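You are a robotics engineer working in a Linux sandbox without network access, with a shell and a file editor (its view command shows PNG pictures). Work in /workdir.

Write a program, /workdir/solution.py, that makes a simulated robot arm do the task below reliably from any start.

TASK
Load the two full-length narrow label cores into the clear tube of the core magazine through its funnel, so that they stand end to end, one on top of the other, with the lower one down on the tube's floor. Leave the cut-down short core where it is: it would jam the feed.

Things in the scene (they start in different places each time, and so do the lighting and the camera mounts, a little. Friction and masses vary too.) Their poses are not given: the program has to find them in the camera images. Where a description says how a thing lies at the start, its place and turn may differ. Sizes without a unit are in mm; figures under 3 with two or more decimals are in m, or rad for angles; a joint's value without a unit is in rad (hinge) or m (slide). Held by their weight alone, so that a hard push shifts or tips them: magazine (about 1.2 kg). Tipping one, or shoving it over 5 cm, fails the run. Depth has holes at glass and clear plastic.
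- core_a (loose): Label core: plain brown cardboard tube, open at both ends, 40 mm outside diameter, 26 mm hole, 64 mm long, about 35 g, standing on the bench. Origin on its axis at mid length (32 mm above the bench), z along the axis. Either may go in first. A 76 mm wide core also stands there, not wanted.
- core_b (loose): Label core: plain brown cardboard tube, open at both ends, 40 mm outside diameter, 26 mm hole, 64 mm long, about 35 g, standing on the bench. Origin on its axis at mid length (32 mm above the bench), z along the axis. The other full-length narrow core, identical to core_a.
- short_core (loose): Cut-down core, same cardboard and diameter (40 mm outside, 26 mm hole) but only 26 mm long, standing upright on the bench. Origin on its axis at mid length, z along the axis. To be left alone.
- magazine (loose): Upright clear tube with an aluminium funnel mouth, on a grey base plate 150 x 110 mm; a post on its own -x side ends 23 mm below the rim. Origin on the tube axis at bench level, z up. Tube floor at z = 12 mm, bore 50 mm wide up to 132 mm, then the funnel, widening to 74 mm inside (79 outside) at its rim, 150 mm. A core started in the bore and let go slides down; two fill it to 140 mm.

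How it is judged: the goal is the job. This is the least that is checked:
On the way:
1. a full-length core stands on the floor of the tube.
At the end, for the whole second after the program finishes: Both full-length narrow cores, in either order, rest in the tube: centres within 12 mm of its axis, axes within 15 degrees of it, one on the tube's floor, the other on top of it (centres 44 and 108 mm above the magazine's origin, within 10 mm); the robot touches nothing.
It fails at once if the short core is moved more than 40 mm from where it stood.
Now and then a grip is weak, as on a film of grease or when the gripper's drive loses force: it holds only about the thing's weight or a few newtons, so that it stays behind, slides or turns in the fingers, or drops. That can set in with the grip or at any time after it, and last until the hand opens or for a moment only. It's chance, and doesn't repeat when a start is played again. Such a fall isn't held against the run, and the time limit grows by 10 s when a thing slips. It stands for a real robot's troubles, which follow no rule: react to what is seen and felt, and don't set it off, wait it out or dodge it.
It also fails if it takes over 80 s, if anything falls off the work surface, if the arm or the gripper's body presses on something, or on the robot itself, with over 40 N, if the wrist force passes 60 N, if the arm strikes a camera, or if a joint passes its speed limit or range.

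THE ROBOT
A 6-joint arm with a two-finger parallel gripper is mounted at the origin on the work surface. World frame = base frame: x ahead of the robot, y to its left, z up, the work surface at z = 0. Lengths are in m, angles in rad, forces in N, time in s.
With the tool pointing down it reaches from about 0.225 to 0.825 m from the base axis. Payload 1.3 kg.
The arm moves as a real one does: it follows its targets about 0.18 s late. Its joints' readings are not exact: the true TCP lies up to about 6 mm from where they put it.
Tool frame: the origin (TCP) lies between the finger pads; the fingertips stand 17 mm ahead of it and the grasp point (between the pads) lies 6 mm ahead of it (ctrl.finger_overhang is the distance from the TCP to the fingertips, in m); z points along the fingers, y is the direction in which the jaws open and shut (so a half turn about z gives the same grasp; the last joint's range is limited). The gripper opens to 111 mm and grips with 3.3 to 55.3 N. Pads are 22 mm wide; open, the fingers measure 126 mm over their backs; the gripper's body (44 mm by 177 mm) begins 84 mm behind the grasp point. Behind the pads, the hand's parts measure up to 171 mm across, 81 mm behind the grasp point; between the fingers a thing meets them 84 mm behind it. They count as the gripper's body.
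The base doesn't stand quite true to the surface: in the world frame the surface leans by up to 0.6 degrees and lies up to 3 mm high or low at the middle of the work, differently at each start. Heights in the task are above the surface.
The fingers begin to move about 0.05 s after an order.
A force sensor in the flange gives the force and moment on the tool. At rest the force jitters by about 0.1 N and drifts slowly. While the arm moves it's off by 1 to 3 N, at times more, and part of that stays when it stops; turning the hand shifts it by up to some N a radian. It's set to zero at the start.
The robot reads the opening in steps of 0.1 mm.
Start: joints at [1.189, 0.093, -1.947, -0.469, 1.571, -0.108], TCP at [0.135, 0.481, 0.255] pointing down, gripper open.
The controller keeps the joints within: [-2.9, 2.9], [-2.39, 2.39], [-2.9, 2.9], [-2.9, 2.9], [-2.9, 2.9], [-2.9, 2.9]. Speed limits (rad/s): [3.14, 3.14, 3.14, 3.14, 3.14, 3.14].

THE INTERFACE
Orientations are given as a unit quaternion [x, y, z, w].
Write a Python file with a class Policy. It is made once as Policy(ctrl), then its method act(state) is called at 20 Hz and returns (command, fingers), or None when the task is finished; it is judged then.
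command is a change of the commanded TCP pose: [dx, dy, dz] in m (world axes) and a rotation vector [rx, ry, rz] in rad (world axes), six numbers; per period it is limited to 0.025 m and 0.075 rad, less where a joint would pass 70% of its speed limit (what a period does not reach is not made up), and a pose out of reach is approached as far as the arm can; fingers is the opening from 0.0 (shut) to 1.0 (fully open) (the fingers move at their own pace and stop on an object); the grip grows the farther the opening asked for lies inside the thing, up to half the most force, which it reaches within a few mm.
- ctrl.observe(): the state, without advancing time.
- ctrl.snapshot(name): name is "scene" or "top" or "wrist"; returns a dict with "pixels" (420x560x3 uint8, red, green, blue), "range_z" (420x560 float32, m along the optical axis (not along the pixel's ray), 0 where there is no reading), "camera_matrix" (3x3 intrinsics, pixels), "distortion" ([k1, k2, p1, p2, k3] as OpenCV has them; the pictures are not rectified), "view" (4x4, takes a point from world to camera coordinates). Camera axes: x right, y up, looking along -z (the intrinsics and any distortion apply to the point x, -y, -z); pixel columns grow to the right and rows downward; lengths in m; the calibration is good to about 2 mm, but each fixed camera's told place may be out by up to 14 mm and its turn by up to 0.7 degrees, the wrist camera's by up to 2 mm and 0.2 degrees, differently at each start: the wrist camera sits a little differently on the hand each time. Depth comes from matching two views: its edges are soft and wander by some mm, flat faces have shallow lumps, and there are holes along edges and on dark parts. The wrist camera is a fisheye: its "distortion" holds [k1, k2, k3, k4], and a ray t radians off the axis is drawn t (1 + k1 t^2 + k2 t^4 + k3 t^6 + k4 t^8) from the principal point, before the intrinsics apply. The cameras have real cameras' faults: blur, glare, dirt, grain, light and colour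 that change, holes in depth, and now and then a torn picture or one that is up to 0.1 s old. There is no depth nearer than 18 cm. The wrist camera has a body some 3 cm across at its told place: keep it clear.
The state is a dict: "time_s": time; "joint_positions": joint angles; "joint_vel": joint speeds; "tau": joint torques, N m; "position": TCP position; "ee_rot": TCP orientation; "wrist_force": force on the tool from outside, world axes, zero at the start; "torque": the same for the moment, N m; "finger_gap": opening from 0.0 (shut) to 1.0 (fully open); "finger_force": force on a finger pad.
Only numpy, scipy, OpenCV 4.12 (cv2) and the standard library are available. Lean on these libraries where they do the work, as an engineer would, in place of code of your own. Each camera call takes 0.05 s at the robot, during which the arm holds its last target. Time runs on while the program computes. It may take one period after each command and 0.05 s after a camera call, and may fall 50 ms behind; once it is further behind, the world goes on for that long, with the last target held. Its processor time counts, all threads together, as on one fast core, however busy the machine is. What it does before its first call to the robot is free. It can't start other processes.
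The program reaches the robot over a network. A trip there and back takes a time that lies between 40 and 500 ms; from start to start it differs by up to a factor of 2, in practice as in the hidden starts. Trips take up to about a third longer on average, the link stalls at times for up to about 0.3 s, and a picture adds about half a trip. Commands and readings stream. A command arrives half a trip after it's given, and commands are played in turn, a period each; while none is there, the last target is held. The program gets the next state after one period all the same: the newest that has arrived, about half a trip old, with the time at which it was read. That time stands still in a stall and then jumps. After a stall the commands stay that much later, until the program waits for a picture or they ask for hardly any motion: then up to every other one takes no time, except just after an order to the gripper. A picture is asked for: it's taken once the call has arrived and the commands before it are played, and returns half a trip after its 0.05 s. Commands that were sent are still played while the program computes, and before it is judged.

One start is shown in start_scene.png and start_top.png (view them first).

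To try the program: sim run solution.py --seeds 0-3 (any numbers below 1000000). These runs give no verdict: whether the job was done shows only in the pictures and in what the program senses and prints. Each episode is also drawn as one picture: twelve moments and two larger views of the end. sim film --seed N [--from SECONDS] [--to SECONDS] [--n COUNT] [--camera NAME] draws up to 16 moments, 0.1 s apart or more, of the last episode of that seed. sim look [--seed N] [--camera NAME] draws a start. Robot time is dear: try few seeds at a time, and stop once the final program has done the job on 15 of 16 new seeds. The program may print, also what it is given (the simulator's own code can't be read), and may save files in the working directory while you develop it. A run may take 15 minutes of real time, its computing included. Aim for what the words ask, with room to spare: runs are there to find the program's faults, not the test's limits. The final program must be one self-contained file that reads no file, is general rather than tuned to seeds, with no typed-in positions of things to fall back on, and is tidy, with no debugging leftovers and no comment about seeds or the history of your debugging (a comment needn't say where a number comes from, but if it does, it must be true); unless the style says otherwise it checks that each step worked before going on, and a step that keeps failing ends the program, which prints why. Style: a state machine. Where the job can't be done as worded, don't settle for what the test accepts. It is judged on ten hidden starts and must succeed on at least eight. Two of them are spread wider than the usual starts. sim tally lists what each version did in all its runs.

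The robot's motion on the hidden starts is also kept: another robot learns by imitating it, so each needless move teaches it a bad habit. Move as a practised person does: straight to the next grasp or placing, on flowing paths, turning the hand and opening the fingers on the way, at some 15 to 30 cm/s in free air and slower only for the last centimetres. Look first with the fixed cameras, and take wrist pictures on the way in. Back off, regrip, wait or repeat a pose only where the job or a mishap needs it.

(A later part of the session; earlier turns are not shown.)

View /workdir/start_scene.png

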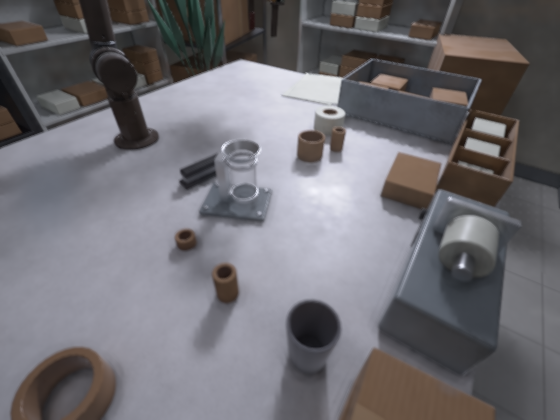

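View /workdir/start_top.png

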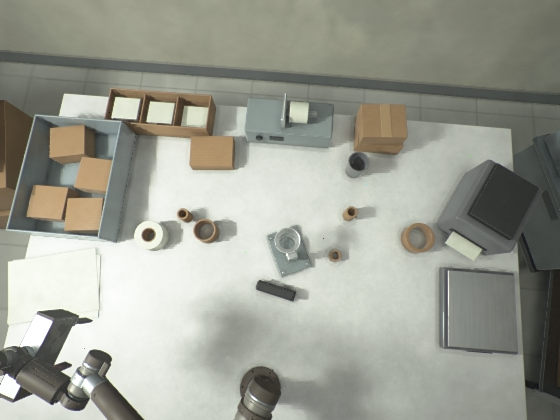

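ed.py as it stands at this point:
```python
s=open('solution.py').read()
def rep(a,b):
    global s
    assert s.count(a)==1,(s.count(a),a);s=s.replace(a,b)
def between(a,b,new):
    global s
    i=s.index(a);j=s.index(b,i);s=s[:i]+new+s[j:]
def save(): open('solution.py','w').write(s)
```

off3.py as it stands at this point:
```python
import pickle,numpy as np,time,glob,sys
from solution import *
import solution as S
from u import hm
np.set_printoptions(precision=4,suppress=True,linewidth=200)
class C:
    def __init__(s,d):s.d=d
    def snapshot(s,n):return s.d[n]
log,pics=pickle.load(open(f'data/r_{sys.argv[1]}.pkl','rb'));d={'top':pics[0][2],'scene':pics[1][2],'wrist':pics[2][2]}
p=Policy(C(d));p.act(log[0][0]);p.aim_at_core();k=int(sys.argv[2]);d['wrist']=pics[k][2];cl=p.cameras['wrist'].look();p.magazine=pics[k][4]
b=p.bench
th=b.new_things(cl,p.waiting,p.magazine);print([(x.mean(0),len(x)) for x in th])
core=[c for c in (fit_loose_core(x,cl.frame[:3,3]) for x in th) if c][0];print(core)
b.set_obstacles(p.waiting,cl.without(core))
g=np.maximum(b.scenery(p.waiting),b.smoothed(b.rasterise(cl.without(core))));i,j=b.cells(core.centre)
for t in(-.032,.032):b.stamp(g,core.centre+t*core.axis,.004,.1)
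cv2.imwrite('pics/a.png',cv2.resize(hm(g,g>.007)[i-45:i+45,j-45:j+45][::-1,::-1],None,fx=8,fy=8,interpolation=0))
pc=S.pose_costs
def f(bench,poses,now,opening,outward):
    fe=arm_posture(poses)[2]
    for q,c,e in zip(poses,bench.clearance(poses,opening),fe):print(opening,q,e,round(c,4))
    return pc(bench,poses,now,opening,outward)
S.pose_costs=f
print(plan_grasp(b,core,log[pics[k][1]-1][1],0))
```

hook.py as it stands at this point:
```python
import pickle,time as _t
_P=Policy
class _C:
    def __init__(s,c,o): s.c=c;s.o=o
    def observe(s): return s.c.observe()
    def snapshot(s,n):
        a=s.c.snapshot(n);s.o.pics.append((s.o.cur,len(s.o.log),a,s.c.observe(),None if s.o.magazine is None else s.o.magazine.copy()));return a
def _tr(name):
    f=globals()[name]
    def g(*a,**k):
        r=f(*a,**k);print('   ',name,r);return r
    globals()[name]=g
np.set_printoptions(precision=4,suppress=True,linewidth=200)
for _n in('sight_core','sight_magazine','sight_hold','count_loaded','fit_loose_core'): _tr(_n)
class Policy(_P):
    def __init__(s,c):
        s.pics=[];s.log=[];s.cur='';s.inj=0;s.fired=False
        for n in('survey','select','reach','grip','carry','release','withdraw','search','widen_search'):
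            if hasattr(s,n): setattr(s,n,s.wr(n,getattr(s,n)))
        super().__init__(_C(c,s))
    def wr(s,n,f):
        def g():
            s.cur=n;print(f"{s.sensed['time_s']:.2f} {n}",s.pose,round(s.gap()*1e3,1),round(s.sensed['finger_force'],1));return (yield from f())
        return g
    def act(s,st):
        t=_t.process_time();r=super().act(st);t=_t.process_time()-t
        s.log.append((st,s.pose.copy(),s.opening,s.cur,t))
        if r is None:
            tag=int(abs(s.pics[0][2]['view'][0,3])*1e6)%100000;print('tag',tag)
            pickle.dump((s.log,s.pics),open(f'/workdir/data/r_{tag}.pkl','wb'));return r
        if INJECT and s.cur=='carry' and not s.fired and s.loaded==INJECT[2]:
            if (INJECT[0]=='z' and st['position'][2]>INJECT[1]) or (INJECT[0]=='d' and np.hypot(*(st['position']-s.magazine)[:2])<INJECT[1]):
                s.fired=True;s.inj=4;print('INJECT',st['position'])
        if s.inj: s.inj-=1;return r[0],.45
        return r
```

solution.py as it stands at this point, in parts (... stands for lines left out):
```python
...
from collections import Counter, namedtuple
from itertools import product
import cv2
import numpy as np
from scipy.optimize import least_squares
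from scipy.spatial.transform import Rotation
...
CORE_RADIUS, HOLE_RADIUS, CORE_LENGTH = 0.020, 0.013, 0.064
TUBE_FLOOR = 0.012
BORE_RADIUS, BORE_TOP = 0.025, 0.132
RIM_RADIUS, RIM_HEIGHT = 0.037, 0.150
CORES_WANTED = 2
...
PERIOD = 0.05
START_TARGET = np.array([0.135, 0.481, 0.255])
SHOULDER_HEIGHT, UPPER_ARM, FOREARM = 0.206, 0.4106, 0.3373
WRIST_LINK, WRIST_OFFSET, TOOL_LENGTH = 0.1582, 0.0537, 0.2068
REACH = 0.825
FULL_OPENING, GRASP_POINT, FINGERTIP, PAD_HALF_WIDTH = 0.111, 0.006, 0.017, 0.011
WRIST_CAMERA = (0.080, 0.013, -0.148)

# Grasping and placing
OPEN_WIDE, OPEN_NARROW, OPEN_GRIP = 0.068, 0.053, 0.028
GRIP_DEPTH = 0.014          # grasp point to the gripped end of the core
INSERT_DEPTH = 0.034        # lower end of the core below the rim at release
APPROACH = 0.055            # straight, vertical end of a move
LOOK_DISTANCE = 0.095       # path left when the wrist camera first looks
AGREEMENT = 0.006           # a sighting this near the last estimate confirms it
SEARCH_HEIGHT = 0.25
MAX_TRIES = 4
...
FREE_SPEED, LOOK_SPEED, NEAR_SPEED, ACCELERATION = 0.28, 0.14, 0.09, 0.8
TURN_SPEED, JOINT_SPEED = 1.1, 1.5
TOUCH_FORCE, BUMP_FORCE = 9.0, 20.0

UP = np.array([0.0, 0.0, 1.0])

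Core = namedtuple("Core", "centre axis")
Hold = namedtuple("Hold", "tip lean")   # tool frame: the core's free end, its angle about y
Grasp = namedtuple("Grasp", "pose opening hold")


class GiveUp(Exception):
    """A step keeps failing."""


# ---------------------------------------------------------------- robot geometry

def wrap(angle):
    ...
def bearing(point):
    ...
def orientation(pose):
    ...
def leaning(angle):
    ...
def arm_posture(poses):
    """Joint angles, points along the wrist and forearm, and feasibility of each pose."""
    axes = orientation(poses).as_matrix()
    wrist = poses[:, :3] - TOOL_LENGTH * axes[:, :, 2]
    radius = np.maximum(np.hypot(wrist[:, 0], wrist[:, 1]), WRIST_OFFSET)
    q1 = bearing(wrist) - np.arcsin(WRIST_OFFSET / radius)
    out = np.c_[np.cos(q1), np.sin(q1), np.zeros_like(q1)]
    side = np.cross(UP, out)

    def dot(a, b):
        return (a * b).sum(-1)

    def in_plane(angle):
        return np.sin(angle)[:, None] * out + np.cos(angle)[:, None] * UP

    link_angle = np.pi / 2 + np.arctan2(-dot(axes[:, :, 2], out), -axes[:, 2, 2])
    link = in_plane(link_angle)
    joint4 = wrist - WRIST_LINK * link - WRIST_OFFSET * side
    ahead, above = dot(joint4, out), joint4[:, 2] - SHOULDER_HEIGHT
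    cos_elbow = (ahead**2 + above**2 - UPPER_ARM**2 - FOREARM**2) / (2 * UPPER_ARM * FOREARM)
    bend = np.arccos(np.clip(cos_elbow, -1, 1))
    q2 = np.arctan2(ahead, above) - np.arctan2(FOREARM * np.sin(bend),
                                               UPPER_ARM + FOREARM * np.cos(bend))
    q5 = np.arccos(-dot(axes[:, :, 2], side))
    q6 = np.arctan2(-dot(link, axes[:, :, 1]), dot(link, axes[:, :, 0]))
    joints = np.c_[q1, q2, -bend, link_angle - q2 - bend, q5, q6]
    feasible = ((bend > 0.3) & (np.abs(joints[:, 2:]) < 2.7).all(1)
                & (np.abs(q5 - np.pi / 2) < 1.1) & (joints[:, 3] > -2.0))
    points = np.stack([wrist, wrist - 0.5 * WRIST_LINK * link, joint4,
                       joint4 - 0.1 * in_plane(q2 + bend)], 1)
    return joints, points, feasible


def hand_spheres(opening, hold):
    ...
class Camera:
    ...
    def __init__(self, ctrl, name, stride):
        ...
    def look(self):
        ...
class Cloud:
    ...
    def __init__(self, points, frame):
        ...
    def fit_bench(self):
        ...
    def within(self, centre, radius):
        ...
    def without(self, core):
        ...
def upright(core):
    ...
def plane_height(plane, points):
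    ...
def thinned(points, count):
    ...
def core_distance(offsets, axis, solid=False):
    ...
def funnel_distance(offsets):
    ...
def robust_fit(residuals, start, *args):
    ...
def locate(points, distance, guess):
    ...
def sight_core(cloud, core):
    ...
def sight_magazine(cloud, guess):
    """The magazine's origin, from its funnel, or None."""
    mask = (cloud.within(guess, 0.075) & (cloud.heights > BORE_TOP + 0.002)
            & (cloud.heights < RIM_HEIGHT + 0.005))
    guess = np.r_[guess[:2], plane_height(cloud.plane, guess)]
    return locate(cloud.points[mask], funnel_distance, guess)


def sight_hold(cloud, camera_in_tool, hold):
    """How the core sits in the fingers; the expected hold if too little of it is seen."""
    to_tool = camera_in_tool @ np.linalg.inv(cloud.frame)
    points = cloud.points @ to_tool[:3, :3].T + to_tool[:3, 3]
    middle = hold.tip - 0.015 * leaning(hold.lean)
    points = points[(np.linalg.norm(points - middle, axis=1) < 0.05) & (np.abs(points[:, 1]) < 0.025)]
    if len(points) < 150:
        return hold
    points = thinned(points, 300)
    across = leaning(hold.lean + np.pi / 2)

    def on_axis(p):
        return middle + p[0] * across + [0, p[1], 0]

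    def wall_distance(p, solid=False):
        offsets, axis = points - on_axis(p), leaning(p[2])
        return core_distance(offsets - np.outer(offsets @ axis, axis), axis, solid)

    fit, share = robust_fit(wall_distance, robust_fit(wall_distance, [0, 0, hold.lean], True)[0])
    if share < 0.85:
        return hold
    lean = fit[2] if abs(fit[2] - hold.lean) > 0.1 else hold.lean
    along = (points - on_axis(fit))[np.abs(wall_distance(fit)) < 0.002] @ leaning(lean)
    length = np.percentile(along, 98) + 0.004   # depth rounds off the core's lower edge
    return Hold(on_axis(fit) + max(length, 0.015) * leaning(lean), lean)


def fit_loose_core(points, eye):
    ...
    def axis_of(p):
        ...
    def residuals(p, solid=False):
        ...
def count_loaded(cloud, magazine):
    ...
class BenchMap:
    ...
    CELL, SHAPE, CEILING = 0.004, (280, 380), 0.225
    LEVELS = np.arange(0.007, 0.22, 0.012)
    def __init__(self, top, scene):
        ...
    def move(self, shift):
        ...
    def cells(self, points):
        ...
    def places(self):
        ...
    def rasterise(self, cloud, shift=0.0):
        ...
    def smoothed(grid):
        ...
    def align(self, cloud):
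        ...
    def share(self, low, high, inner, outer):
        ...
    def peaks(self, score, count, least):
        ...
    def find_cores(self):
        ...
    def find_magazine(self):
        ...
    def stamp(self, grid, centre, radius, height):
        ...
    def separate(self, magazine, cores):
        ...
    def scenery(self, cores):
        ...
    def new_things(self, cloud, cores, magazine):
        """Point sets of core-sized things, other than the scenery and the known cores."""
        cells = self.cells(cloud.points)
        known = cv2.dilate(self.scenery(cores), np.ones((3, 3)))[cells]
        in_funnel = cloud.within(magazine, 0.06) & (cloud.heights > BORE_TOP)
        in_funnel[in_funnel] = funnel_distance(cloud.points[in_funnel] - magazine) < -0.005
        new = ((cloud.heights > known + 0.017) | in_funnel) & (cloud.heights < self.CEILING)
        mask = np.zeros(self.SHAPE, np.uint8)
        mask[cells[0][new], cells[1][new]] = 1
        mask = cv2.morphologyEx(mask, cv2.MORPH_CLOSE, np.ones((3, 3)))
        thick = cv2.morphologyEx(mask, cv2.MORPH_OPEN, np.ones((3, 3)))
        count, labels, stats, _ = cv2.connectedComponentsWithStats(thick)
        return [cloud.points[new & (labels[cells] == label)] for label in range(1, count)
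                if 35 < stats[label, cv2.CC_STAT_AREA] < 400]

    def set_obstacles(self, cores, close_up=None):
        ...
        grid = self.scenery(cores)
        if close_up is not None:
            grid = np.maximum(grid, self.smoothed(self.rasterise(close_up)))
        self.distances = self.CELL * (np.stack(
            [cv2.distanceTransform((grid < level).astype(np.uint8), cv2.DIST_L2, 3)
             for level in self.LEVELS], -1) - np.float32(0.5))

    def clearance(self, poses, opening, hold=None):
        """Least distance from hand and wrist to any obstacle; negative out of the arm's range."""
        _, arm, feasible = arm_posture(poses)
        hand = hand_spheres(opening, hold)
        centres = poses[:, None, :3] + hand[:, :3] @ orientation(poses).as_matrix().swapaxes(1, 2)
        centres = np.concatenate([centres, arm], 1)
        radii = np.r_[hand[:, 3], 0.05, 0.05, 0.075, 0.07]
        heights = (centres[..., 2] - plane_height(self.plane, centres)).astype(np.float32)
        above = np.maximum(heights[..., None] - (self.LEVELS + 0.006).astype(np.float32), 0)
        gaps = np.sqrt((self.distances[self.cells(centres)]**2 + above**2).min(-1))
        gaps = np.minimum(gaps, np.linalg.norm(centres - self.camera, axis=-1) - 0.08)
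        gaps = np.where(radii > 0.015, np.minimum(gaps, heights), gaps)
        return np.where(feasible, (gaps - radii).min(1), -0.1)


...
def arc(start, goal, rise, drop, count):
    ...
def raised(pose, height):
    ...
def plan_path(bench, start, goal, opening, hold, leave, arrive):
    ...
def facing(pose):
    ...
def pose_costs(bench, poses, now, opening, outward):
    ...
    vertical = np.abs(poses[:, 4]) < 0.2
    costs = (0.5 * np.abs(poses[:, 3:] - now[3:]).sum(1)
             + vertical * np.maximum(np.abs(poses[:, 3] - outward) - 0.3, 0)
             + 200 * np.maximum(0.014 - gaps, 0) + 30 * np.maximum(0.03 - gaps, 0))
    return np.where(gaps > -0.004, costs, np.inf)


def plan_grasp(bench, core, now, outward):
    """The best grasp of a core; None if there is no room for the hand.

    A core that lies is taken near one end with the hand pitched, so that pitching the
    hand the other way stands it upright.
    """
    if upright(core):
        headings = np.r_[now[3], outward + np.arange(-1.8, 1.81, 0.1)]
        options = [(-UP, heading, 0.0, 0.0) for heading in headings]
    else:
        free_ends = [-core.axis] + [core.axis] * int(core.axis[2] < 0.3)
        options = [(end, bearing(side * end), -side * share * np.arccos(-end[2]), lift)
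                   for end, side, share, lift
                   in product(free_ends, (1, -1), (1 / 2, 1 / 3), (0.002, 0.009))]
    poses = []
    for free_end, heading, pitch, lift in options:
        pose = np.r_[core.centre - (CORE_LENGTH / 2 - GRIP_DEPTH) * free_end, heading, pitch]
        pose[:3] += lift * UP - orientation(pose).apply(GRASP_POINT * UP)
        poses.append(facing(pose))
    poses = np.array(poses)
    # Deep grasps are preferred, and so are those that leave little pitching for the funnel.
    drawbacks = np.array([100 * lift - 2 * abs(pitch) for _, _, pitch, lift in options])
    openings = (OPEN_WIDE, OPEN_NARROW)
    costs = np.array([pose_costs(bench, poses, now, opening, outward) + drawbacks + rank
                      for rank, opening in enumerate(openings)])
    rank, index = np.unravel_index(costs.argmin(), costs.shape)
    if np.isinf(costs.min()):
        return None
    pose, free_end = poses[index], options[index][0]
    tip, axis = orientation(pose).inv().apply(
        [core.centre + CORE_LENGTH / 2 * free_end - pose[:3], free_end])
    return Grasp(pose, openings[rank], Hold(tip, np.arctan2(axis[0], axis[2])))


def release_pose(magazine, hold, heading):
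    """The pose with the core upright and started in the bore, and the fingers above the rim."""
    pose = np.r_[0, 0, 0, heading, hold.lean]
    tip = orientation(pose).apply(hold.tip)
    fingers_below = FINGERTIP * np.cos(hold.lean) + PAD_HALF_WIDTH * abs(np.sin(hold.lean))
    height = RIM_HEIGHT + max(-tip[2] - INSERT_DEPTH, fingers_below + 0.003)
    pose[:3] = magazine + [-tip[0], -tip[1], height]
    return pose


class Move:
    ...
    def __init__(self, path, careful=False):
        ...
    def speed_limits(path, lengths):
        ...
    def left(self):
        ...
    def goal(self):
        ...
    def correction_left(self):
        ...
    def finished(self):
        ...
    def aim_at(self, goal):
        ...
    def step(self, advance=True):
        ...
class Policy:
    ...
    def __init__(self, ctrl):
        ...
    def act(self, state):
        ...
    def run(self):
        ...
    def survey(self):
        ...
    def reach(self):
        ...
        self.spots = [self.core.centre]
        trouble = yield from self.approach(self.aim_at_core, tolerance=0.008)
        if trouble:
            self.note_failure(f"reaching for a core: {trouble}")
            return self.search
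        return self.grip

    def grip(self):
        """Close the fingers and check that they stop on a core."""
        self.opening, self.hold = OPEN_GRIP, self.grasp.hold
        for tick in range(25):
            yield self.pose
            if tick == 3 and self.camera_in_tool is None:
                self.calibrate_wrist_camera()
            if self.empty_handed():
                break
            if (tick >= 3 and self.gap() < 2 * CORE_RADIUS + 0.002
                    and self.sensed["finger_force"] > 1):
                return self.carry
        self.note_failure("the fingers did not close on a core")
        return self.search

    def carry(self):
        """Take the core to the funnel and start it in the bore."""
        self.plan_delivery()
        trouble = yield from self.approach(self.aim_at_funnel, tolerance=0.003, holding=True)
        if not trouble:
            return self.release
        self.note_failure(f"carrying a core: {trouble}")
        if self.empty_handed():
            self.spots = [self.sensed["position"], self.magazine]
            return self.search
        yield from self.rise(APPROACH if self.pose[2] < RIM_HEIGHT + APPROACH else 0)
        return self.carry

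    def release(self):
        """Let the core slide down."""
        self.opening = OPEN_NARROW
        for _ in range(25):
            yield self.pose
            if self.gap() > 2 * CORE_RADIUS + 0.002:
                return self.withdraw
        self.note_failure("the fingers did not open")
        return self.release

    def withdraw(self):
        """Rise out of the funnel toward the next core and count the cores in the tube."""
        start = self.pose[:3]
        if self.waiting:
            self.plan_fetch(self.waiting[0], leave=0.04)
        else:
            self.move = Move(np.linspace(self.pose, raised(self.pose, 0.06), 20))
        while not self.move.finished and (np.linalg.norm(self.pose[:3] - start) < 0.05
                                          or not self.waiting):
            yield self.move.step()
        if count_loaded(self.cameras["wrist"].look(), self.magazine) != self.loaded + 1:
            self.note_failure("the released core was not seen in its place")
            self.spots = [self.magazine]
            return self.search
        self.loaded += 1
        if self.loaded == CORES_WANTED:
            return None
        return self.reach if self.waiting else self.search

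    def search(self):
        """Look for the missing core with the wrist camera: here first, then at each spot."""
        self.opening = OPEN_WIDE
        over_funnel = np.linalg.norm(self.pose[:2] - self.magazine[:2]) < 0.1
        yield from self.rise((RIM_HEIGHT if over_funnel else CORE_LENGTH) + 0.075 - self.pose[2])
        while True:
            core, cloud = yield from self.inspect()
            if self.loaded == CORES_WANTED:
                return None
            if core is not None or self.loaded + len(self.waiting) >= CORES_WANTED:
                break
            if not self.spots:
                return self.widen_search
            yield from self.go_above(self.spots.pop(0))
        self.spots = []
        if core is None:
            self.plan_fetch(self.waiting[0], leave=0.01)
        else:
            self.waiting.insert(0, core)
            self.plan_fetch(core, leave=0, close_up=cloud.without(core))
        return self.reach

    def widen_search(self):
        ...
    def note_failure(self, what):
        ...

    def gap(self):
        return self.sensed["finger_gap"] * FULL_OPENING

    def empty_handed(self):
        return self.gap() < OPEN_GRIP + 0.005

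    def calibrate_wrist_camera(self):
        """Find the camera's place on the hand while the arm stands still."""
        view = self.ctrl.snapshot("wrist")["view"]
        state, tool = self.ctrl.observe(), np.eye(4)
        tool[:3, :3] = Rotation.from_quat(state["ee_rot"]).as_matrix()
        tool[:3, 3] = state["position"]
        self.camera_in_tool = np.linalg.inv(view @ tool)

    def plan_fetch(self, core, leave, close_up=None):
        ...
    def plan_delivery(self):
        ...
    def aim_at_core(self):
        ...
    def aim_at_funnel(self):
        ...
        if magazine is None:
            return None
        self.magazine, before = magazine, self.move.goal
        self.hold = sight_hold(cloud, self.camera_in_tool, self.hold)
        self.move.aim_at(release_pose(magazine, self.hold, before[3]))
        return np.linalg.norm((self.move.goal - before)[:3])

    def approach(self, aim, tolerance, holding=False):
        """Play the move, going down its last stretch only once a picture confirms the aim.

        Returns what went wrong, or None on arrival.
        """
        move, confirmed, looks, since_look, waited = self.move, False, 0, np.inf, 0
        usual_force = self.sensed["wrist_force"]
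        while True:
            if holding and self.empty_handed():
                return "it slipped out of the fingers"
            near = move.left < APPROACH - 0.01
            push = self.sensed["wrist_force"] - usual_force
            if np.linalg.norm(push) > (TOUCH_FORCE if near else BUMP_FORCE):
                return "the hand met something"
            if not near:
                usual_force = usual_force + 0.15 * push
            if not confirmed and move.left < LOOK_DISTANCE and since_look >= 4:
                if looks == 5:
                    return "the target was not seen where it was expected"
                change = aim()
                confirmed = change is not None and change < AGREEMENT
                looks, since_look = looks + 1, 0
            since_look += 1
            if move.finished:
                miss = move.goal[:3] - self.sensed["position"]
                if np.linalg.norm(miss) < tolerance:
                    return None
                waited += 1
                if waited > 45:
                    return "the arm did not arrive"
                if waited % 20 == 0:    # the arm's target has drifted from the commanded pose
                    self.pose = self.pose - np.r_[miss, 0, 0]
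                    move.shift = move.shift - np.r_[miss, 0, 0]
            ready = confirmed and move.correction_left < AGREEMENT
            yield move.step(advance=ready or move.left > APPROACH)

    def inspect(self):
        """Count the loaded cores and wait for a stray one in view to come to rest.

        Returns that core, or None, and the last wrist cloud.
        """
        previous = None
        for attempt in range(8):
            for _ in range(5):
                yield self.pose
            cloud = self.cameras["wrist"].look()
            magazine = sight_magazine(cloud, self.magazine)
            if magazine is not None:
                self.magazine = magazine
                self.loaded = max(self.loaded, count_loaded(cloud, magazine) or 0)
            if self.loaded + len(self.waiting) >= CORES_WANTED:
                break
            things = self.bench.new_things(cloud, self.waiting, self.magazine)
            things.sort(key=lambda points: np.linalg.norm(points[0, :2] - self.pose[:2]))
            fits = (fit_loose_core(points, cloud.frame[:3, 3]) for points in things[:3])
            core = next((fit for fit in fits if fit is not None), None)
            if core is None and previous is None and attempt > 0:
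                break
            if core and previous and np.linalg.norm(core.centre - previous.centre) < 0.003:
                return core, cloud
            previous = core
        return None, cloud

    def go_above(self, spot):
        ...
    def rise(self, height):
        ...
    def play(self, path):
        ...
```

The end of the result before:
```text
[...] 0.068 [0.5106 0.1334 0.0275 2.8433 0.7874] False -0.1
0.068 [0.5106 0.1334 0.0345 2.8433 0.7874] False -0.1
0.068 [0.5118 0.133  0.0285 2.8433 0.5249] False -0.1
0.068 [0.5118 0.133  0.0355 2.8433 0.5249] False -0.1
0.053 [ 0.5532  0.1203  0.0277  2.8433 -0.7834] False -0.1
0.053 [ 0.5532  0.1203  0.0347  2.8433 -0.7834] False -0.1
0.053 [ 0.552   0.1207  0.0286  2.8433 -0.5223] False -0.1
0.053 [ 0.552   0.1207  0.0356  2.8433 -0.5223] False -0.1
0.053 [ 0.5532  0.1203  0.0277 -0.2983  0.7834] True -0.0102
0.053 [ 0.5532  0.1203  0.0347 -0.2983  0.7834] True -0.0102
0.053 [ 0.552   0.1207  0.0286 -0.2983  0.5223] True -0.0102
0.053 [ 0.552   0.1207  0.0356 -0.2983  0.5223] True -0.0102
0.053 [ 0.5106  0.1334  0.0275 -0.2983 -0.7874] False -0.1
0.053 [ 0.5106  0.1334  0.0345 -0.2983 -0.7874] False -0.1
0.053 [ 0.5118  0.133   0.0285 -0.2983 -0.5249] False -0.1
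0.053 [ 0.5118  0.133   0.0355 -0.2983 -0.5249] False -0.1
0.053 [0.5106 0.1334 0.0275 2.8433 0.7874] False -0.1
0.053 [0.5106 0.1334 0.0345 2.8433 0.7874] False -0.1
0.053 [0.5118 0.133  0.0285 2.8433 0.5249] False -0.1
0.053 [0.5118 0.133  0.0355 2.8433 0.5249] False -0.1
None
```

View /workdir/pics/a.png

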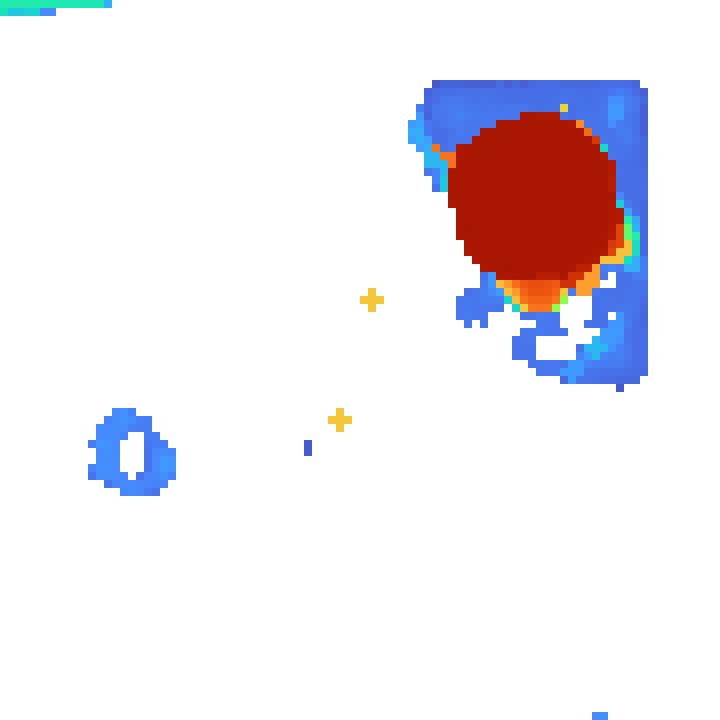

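```bash
cd /workdir; python3 - <<'E'
from ed import *
rep("joints[:, 3] > -2.0","joints[:, 3] > -2.3")
rep('''        mask = cv2.morphologyEx(mask, cv2.MORPH_CLOSE, np.ones((3, 3)))
''','''        bore = cv2.getStructuringElement(cv2.MORPH_ELLIPSE, (9, 9))
        mask = cv2.morphologyEx(mask, cv2.MORPH_CLOSE, bore)
''')
rep('''        return [cloud.points[new & (labels[cells] == label)] for label in range(1, count)
                if 35 < stats[label, cv2.CC_STAT_AREA] < 400]''','''        things = [cloud.points[new & (labels[cells] == label)] for label in range(1, count)
                  if 35 < stats[label, cv2.CC_STAT_AREA] < 400]
        return [points for points in things if len(points) > 40]''')
rep('''    def clearance(self''','''    def open_place(self, near):
        """A place on the bench with room around it, easy to reach and not far away."""
        places = self.places()
        radius = np.linalg.norm(places, axis=-1)
        score = (np.minimum(self.distances[..., 1], 0.12)
                 - 0.3 * np.linalg.norm(places - near[:2], axis=-1))
        score[(radius < 0.4) | (radius > 0.62) | (np.abs(bearing(places)) > 0.9)] = -np.inf
        return places[np.unravel_index(score.argmax(), self.SHAPE)]

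    def clearance(self''')
rep('''Grasp = namedtuple("Grasp", "pose opening hold")''','''Grasp = namedtuple("Grasp", "pose width opening hold")  # no hold: only good for moving the core''')
rep("OPEN_WIDE, OPEN_NARROW, OPEN_GRIP = 0.068, 0.053, 0.028","OPEN_WIDE, OPEN_NARROW, OPEN_GRIP = 0.068, 0.053, 0.028     # around a core's diameter\nFIRM_GRIP = 8.0")
between("def plan_grasp","def release_pose",'''def grasp_pose(point, heading, pitch):
    pose = np.r_[point, heading, pitch]
    pose[:3] -= orientation(pose).apply(GRASP_POINT * UP)
    return facing(pose)


def grasp_options(core, headings):
    """Candidates as (pose, width between the pads, free end or None, drawback)."""
    inset, diameter = CORE_LENGTH / 2 - GRIP_DEPTH, 2 * CORE_RADIUS
    if upright(core):
        return [(grasp_pose(core.centre + inset * UP, heading, 0), diameter, -UP, 0)
                for heading in headings]
    # Taken near one end with the hand pitched, a lying core comes upright as the hand
    # pitches the other way. Deep grasps are best, and those the camera sees past later.
    level = core.axis[2] < 0.3
    options = []
    for end, side, share, lift in product([-core.axis, core.axis][:1 + level], (1, -1),
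                                          (1 / 2, 1 / 3), (0.002, 0.009)):
        pose = grasp_pose(core.centre - inset * end + lift * UP, bearing(side * end),
                          -side * share * np.arccos(-end[2]))
        options.append((pose, diameter, end, 100 * lift + 3 * (1 / 2 - share) + (side < 0)))
    # Where those have no room, any grasp will do that gets the core into the open.
    for quarter, pitch, lift in product(range(0, 4, 1 if level else 2), (0, 0.45, -0.45), (0.002, 0.008)):
        pose = grasp_pose(core.centre + lift * UP, bearing(core.axis) + quarter * np.pi / 2, pitch)
        options.append((pose, CORE_LENGTH if quarter % 2 else diameter, None, 4 + 100 * lift))
    return options


def plan_grasp(bench, core, now, outward):
    """The best grasp of a core; None if there is no room for the hand."""
    options = grasp_options(core, np.r_[now[3], outward + np.arange(-1.8, 1.81, 0.1)])
    poses, widths, free_ends, drawbacks = zip(*options)
    best, grasp = np.inf, None
    for width, (rank, play) in product(set(widths), enumerate((OPEN_WIDE, OPEN_NARROW))):
        opening = width + play - 2 * CORE_RADIUS
        costs = pose_costs(bench, np.array(poses), now, opening, outward) + drawbacks + rank
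        costs[np.array(widths) != width] = np.inf
        index = costs.argmin()
        if costs[index] < best:
            hold = expected_hold(poses[index], core, free_ends[index])
            best, grasp = costs[index], Grasp(poses[index], width, opening, hold)
    return grasp


def expected_hold(pose, core, free_end):
    if free_end is None:
        return None
    tip, axis = orientation(pose).inv().apply(
        [core.centre + CORE_LENGTH / 2 * free_end - pose[:3], free_end])
    return Hold(tip, np.arctan2(axis[0], axis[2]))


''')
rep('''    if len(points) < 150:
        return hold
''','''    if len(points) < 150 or hold.lean < -0.5:    # leaning away, only its bore has depth
        return hold
''')
rep("    if share < 0.85:\n","    if share < 0.85 or abs(on_axis(fit)[1]) > 0.0035:\n")
rep('''    return locate(cloud.points[mask], funnel_distance, guess)
''','''    magazine = locate(cloud.points[mask], funnel_distance, guess)
    if magazine is None:
        return None
    offsets = cloud.points[mask] - magazine
    sectors, _ = np.histogram(bearing(offsets[np.abs(funnel_distance(offsets)) < 0.002]),
                              12, (-np.pi, np.pi))
    return magazine if (sectors > 10).sum() >= 5 else None
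''')
between("    def grip(self)","    def release(self)",'''    def grip(self):
        """Close the fingers and check that they hold a core firmly."""
        self.opening, self.hold = OPEN_GRIP, self.grasp.hold
        for tick in range(18):
            yield self.pose
            if tick == 3 and self.camera_in_tool is None:
                self.calibrate_wrist_camera()
            on_core = abs(self.gap() - self.grasp.width) < 0.004
            if on_core and self.sensed["finger_force"] > FIRM_GRIP:
                return self.carry if self.hold else self.set_aside
            if self.empty_handed():
                break
        if on_core:
            self.note_failure("the grip is weak")
            return self.reopen
        self.note_failure("the fingers did not close on a core")
        return self.search

    def reopen(self):
        """Let go of a core that has not left its place, to grip it afresh."""
        yield from self.open_fingers(self.grasp.opening)
        return self.grip

    def carry(self):
        """Take the core to the funnel and start it in the bore."""
        self.plan_delivery()
        trouble = yield from self.approach(self.aim_at_funnel, tolerance=0.003, holding=True)
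        if not trouble:
            return self.release
        self.note_failure(f"carrying a core: {trouble}")
        if trouble in (SLIPPED, WEAKENED):
            self.spots = [self.sensed["position"], self.magazine]
            return self.search
        yield from self.rise(APPROACH if self.pose[2] < RIM_HEIGHT + APPROACH else 0)
        return self.carry

    def set_aside(self):
        """Move a hemmed-in core to an open place, where it can be grasped for loading."""
        self.note_failure("a core lies hemmed in")
        place, slope = self.bench.open_place(self.pose), self.core.axis[2]
        height = (plane_height(self.bench.plane, place) + 0.002
                  + CORE_RADIUS * np.sqrt(1 - slope**2) + CORE_LENGTH / 2 * slope)
        goal = np.r_[place, self.pose[2] - self.core.centre[2] + height,
                     self.pose[3] + bearing(place) - bearing(self.pose), self.pose[4]]
        self.move = Move(plan_path(self.bench, self.pose, goal, self.grasp.opening,
                                   Hold(0.035 * UP, 0), 0.03, 0.02), careful=True)
        yield from self.approach(None, tolerance=0.004, holding=True)
        self.spots = [self.sensed["position"], self.core.centre]
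        yield from self.open_fingers(self.grasp.opening)
        return self.search

''')
between("    def release(self)","    def withdraw",'''    def release(self):
        """Let the core slide down."""
        yield from self.open_fingers(OPEN_NARROW)
        return self.withdraw

''')
rep('''    def calibrate_wrist_camera''','''    def open_fingers(self, opening):
        self.opening, clear = opening, min(self.gap() + 0.003, opening - 0.002)
        for _ in range(30):
            yield self.pose
            if self.gap() > clear:
                return
        raise GiveUp("the fingers do not open")

    def calibrate_wrist_camera''')
rep('''        self.opening = OPEN_WIDE
        over_funnel''','''        self.opening = max(self.opening, OPEN_WIDE)
        over_funnel''')
rep('''class GiveUp(''','''SLIPPED, WEAKENED = "it slipped out of the fingers", "the grip went weak before the lift"


class GiveUp(''')
between("    def approach(self","            if move.finished:",'''    def approach(self, aim, tolerance, holding=False):
        """Play the move, going down its last stretch only once pictures confirm the aim.

        Returns what went wrong, or None on arrival.
        """
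        move, confirmed, sightings, since_look, waited = self.move, aim is None, [], np.inf, 0
        usual_force, start = self.sensed["wrist_force"], self.sensed["position"]
        while True:
            if holding and self.empty_handed():
                return SLIPPED
            if (holding and self.sensed["finger_force"] < FIRM_GRIP / 2 and move.index < 10
                    and self.sensed["position"][2] < min(start[2] + 0.003, RIM_HEIGHT)):
                return WEAKENED
            near = move.left < APPROACH - 0.01
            push = self.sensed["wrist_force"] - usual_force
            if np.linalg.norm(push) > (TOUCH_FORCE if near else BUMP_FORCE):
                return "the hand met something"
            if not near:
                usual_force = usual_force + 0.15 * push
            if not confirmed and move.left < LOOK_DISTANCE and since_look >= 4:
                if len(sightings) == 5:
                    return "the target was not seen where it was expected"
                change, since_look = aim(), 0
                sightings.append(change)
                if change is not None:
                    confirmed = change < AGREEMENT
                else:   # a core held askew hides the funnel from close by
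                    confirmed = holding and any(sightings)
            since_look += 1
''')
rep('''        previous = None
        for attempt in range(8):''','''        previous = self.core
        for attempt in range(8):''')
rep("if core is None and previous is None and attempt > 0:","if core is None and previous is None:")
rep("for attempt in range(8):","for _ in range(8):")
rep("previous.centre) < 0.003","previous.centre) < 0.004")
save()
E
sed -i "s/'widen_search')/'widen_search','set_aside','reopen')/" hook.py
sed -i 's/    for q,c,e in zip.*/    pass/' off3.py
for k in 4 5 6 7 8 15; do python3 off3.py 95708 $k; done; OMP_NUM_THREADS=1 python3 off2.py
```

```text
[(array([0.5822, 0.1801, 0.0559]), 603)]
Core(centre=array([0.5802, 0.1792, 0.0344]), axis=array([0., 0., 1.]))
Grasp(pose=array([0.5802, 0.1792, 0.0584, 0.8942, 0.    ]), width=0.04, opening=0.068, hold=Hold(tip=array([ 0.   , -0.   ,  0.056]), lean=np.float64(0.0)))
[(array([0.5822, 0.1798, 0.0561]), 536)]
Core(centre=array([0.5801, 0.179 , 0.0345]), axis=array([0., 0., 1.]))
Grasp(pose=array([0.5801, 0.179 , 0.0585, 0.8942, 0.    ]), width=0.04, opening=0.068, hold=Hold(tip=array([ 0.   , -0.   ,  0.056]), lean=np.float64(0.0)))
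[(array([0.5806, 0.1783, 0.0595]), 249)]
Core(centre=array([0.5805, 0.178 , 0.0343]), axis=array([0., 0., 1.]))
Grasp(pose=array([ 0.5805,  0.178 ,  0.0583, -0.3   ,  0.    ]), width=0.04, opening=0.068, hold=Hold(tip=array([-0.   , -0.   ,  0.056]), lean=np.float64(-3.0814879110195774e-33)))
[(array([0.5803, 0.1784, 0.0611]), 252)]
[(array([0.5827, 0.1754, 0.0532]), 371)]
Core(centre=array([0.5809, 0.1789, 0.0342]), axis=array([0., 0., 1.]))
Grasp(pose=array([ 0.5809,  0.1789,  0.0582, -0.5   ,  0.    ]), width=0.04, opening=0.068, hold=Hold(tip=array([ 0.   , -0.   ,  0.056]), lean=np.float64(0.0)))
[(array([0.5325, 0.1262, 0.0379]), 378)]
Core(centre=array([0.5319, 0.1269, 0.0214]), axis=array([ 0.9555, -0.2951,  0.0035]))
Grasp(pose=array([ 0.5118,  0.1331,  0.0285, -0.2995, -0.5248]), width=0.04, opening=0.068, hold=Hold(tip=array([ 0.0424, -0.    ,  0.0326]), lean=np.float64(1.0495621093172263)))
0.0035056365195626615 [0.6044 0.1961 0.0303]
wrist [(array([0.634 , 0.2916, 0.0337]), 502)]
   Core(centre=array([0.6323, 0.2935, 0.0174]), axis=array([-0.2501,  0.9682,  0.0012])) 0.07514126900000007
Grasp(pose=array([ 0.6268,  0.315 ,  0.0237, -1.3181, -0.7848]), width=0.04, opening=0.068, hold=Hold(tip=array([ 0.0339, -0.    ,  0.0428]), lean=np.float64(0.7848042443897622))) [0.6322 0.2937 0.0175]
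top [(array([ 0.0451, -0.028 ,  0.217 ]), 114)]
scene [(array([ 0.0339, -0.0354,  0.1918]), 1027), (array([0.0249, 0.0626, 0.2015]), 139), (array([0.6313, 0.2879, 0.0298]), 186), (array([ 0.7674, -0.2424,  0.0762]), 141), (array([ 0.8645, -0.2249,  0.0663]), 44), (array([0.8922, 0.0383, 0.1437]), 42)]
[(0, np.float64(1.0), np.int64(35)), (0.09, np.float64(1.0), np.int64(62)), (0.13, np.float64(1.0), np.int64(97)), (0.2, np.float64(1.0), np.int64(112))]
0.0040466250716805815 [ 0.5326 -0.2333  0.0283]
wrist [(array([ 0.56  , -0.1652,  0.0316]), 514)]
   Core(centre=array([ 0.5577, -0.1619,  0.0156]), axis=array([0.3943, 0.9189, 0.011 ])) 0.07010295700000002
Grasp(pose=array([ 0.5489, -0.1824,  0.0216,  1.1654, -0.7909]), width=0.04, opening=0.068, hold=Hold(tip=array([ 0.0341, -0.    ,  0.0426]), lean=np.float64(0.7908927659580273))) [ 0.5578 -0.1615  0.0156]
top [(array([ 0.5555, -0.1598,  0.0391]), 190), (array([0.595 , 0.0444, 0.1408]), 129)]
scene [(array([ 0.5674, -0.1659,  0.029 ]), 580), (array([ 0.7448, -0.2397,  0.0725]), 212), (array([ 0.9071, -0.221 ,  0.0506]), 55)]
[(0, np.float64(1.0), np.int64(29)), (0.09, np.float64(1.0), np.int64(62)), (0.13, np.float64(1.0), np.int64(100)), (0.2, np.float64(1.0), np.int64(120))]
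0.013792558018985648 [0.5693 0.4351 0.0373]
wrist [(array([0.522 , 0.4893, 0.0414]), 517)]
   Core(centre=array([0.5182, 0.4888, 0.0254]), axis=array([-0.7074,  0.7067,  0.0079])) 0.07964223100000023
Grasp(pose=array([ 0.534 ,  0.4731,  0.0314,  2.3567, -0.7893]), width=0.04, opening=0.068, hold=Hold(tip=array([ 0.0341, -0.    ,  0.0426]), lean=np.float64(0.7893317607427258))) [0.5184 0.4886 0.0253]
top [(array([ 0.0098, -0.0644,  0.1802]), 59), (array([ 0.0416, -0.0078,  0.2145]), 59)]
scene [(array([-0.0088,  0.0667,  0.2161]), 101), (array([ 0.0338, -0.0335,  0.2138]), 640), (array([0.5126, 0.482 , 0.0542]), 158), (array([0.6101, 0.0965, 0.1586]), 344), (array([ 0.746 , -0.1841,  0.0896]), 71), (array([0.8798, 0.1823, 0.0727]), 47), (array([ 0.889 , -0.2365,  0.0799]), 57)]
[(0, np.float64(1.0), np.int64(14)), (0.09, np.float64(1.0), np.int64(54)), (0.13, np.float64(1.0), np.int64(74)), (0.2, np.float64(1.0), np.int64(171))]
data/r_11482.pkl [0.6044 0.1955 0.0301] [ 0.49   -0.0559 -0.0004] (None, None)
data/r_3765.pkl [ 0.5323 -0.2346  0.0284] [ 0.5728  0.0384 -0.0019] (None, None)
data/r_41312.pkl [0.5688 0.4348 0.0372] [0.5694 0.4346 0.0373] [0.5694 0.4346 0.0372] [0.6239 0.0832 0.0034] [0.6243 0.0829 0.0035] (None, None)
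data/r_50284.pkl [0.488  0.2278 0.0293] [0.4883 0.2281 0.0294] [ 0.6045  0.0659 -0.0021] (1, array([ 0.6049,  0.0661, -0.0019])) [ 0.5258 -0.2294  0.0287] [ 0.6053  0.0661 -0.0019] (2, array([ 0.605 ,  0.0662, -0.0018]))
data/r_5925.pkl [ 0.5136 -0.2221  0.0282] [ 0.5137 -0.2224  0.0281] [ 0.6843  0.0248 -0.0019] (1, array([ 0.684 ,  0.0256, -0.0018])) [ 0.6556 -0.1237  0.0289] [ 0.6844  0.0252 -0.0018] (2, array([ 0.684 ,  0.0255, -0.0018]))
data/r_77633.pkl [0.5064 0.2693 0.0357] None [ 0.5811 -0.1507  0.003 ] None None (None, array([ 0.5832, -0.151 ,  0.0036])) [ 0.5471 -0.2997  0.0345] [ 0.585  -0.1515  0.0029] (2, array([ 0.5846, -0.1517,  0.0027]))
data/r_82060.pkl [ 0.4491 -0.1643  0.0334] [ 0.4497 -0.1644  0.0336] [ 0.5897 -0.0768  0.0004] (1, array([ 0.5896, -0.0765,  0.0006])) [ 0.6173 -0.2615  0.0325] [ 0.5898 -0.0765  0.0007] (2, array([ 0.5895, -0.0764,  0.0006]))
data/r_95708.pkl [0.5852 0.1791 0.0346] [0.5809 0.1783 0.0345] [0.614  0.0359 0.0016]
Traceback (most recent call last):
  File "/workdir/off3.py", line 13, in <module>
    core=[c for c in (fit_loose_core(x,cl.frame[:3,3]) for x in th) if c][0];print(core)
         ~~~~~~~~~~~~~~~~~~~~~~~~~~~~~~~~~~~~~~~~~~~~~~~~~~~~~~~~~~~~~~~~^^^
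IndexError: list index out of range
```

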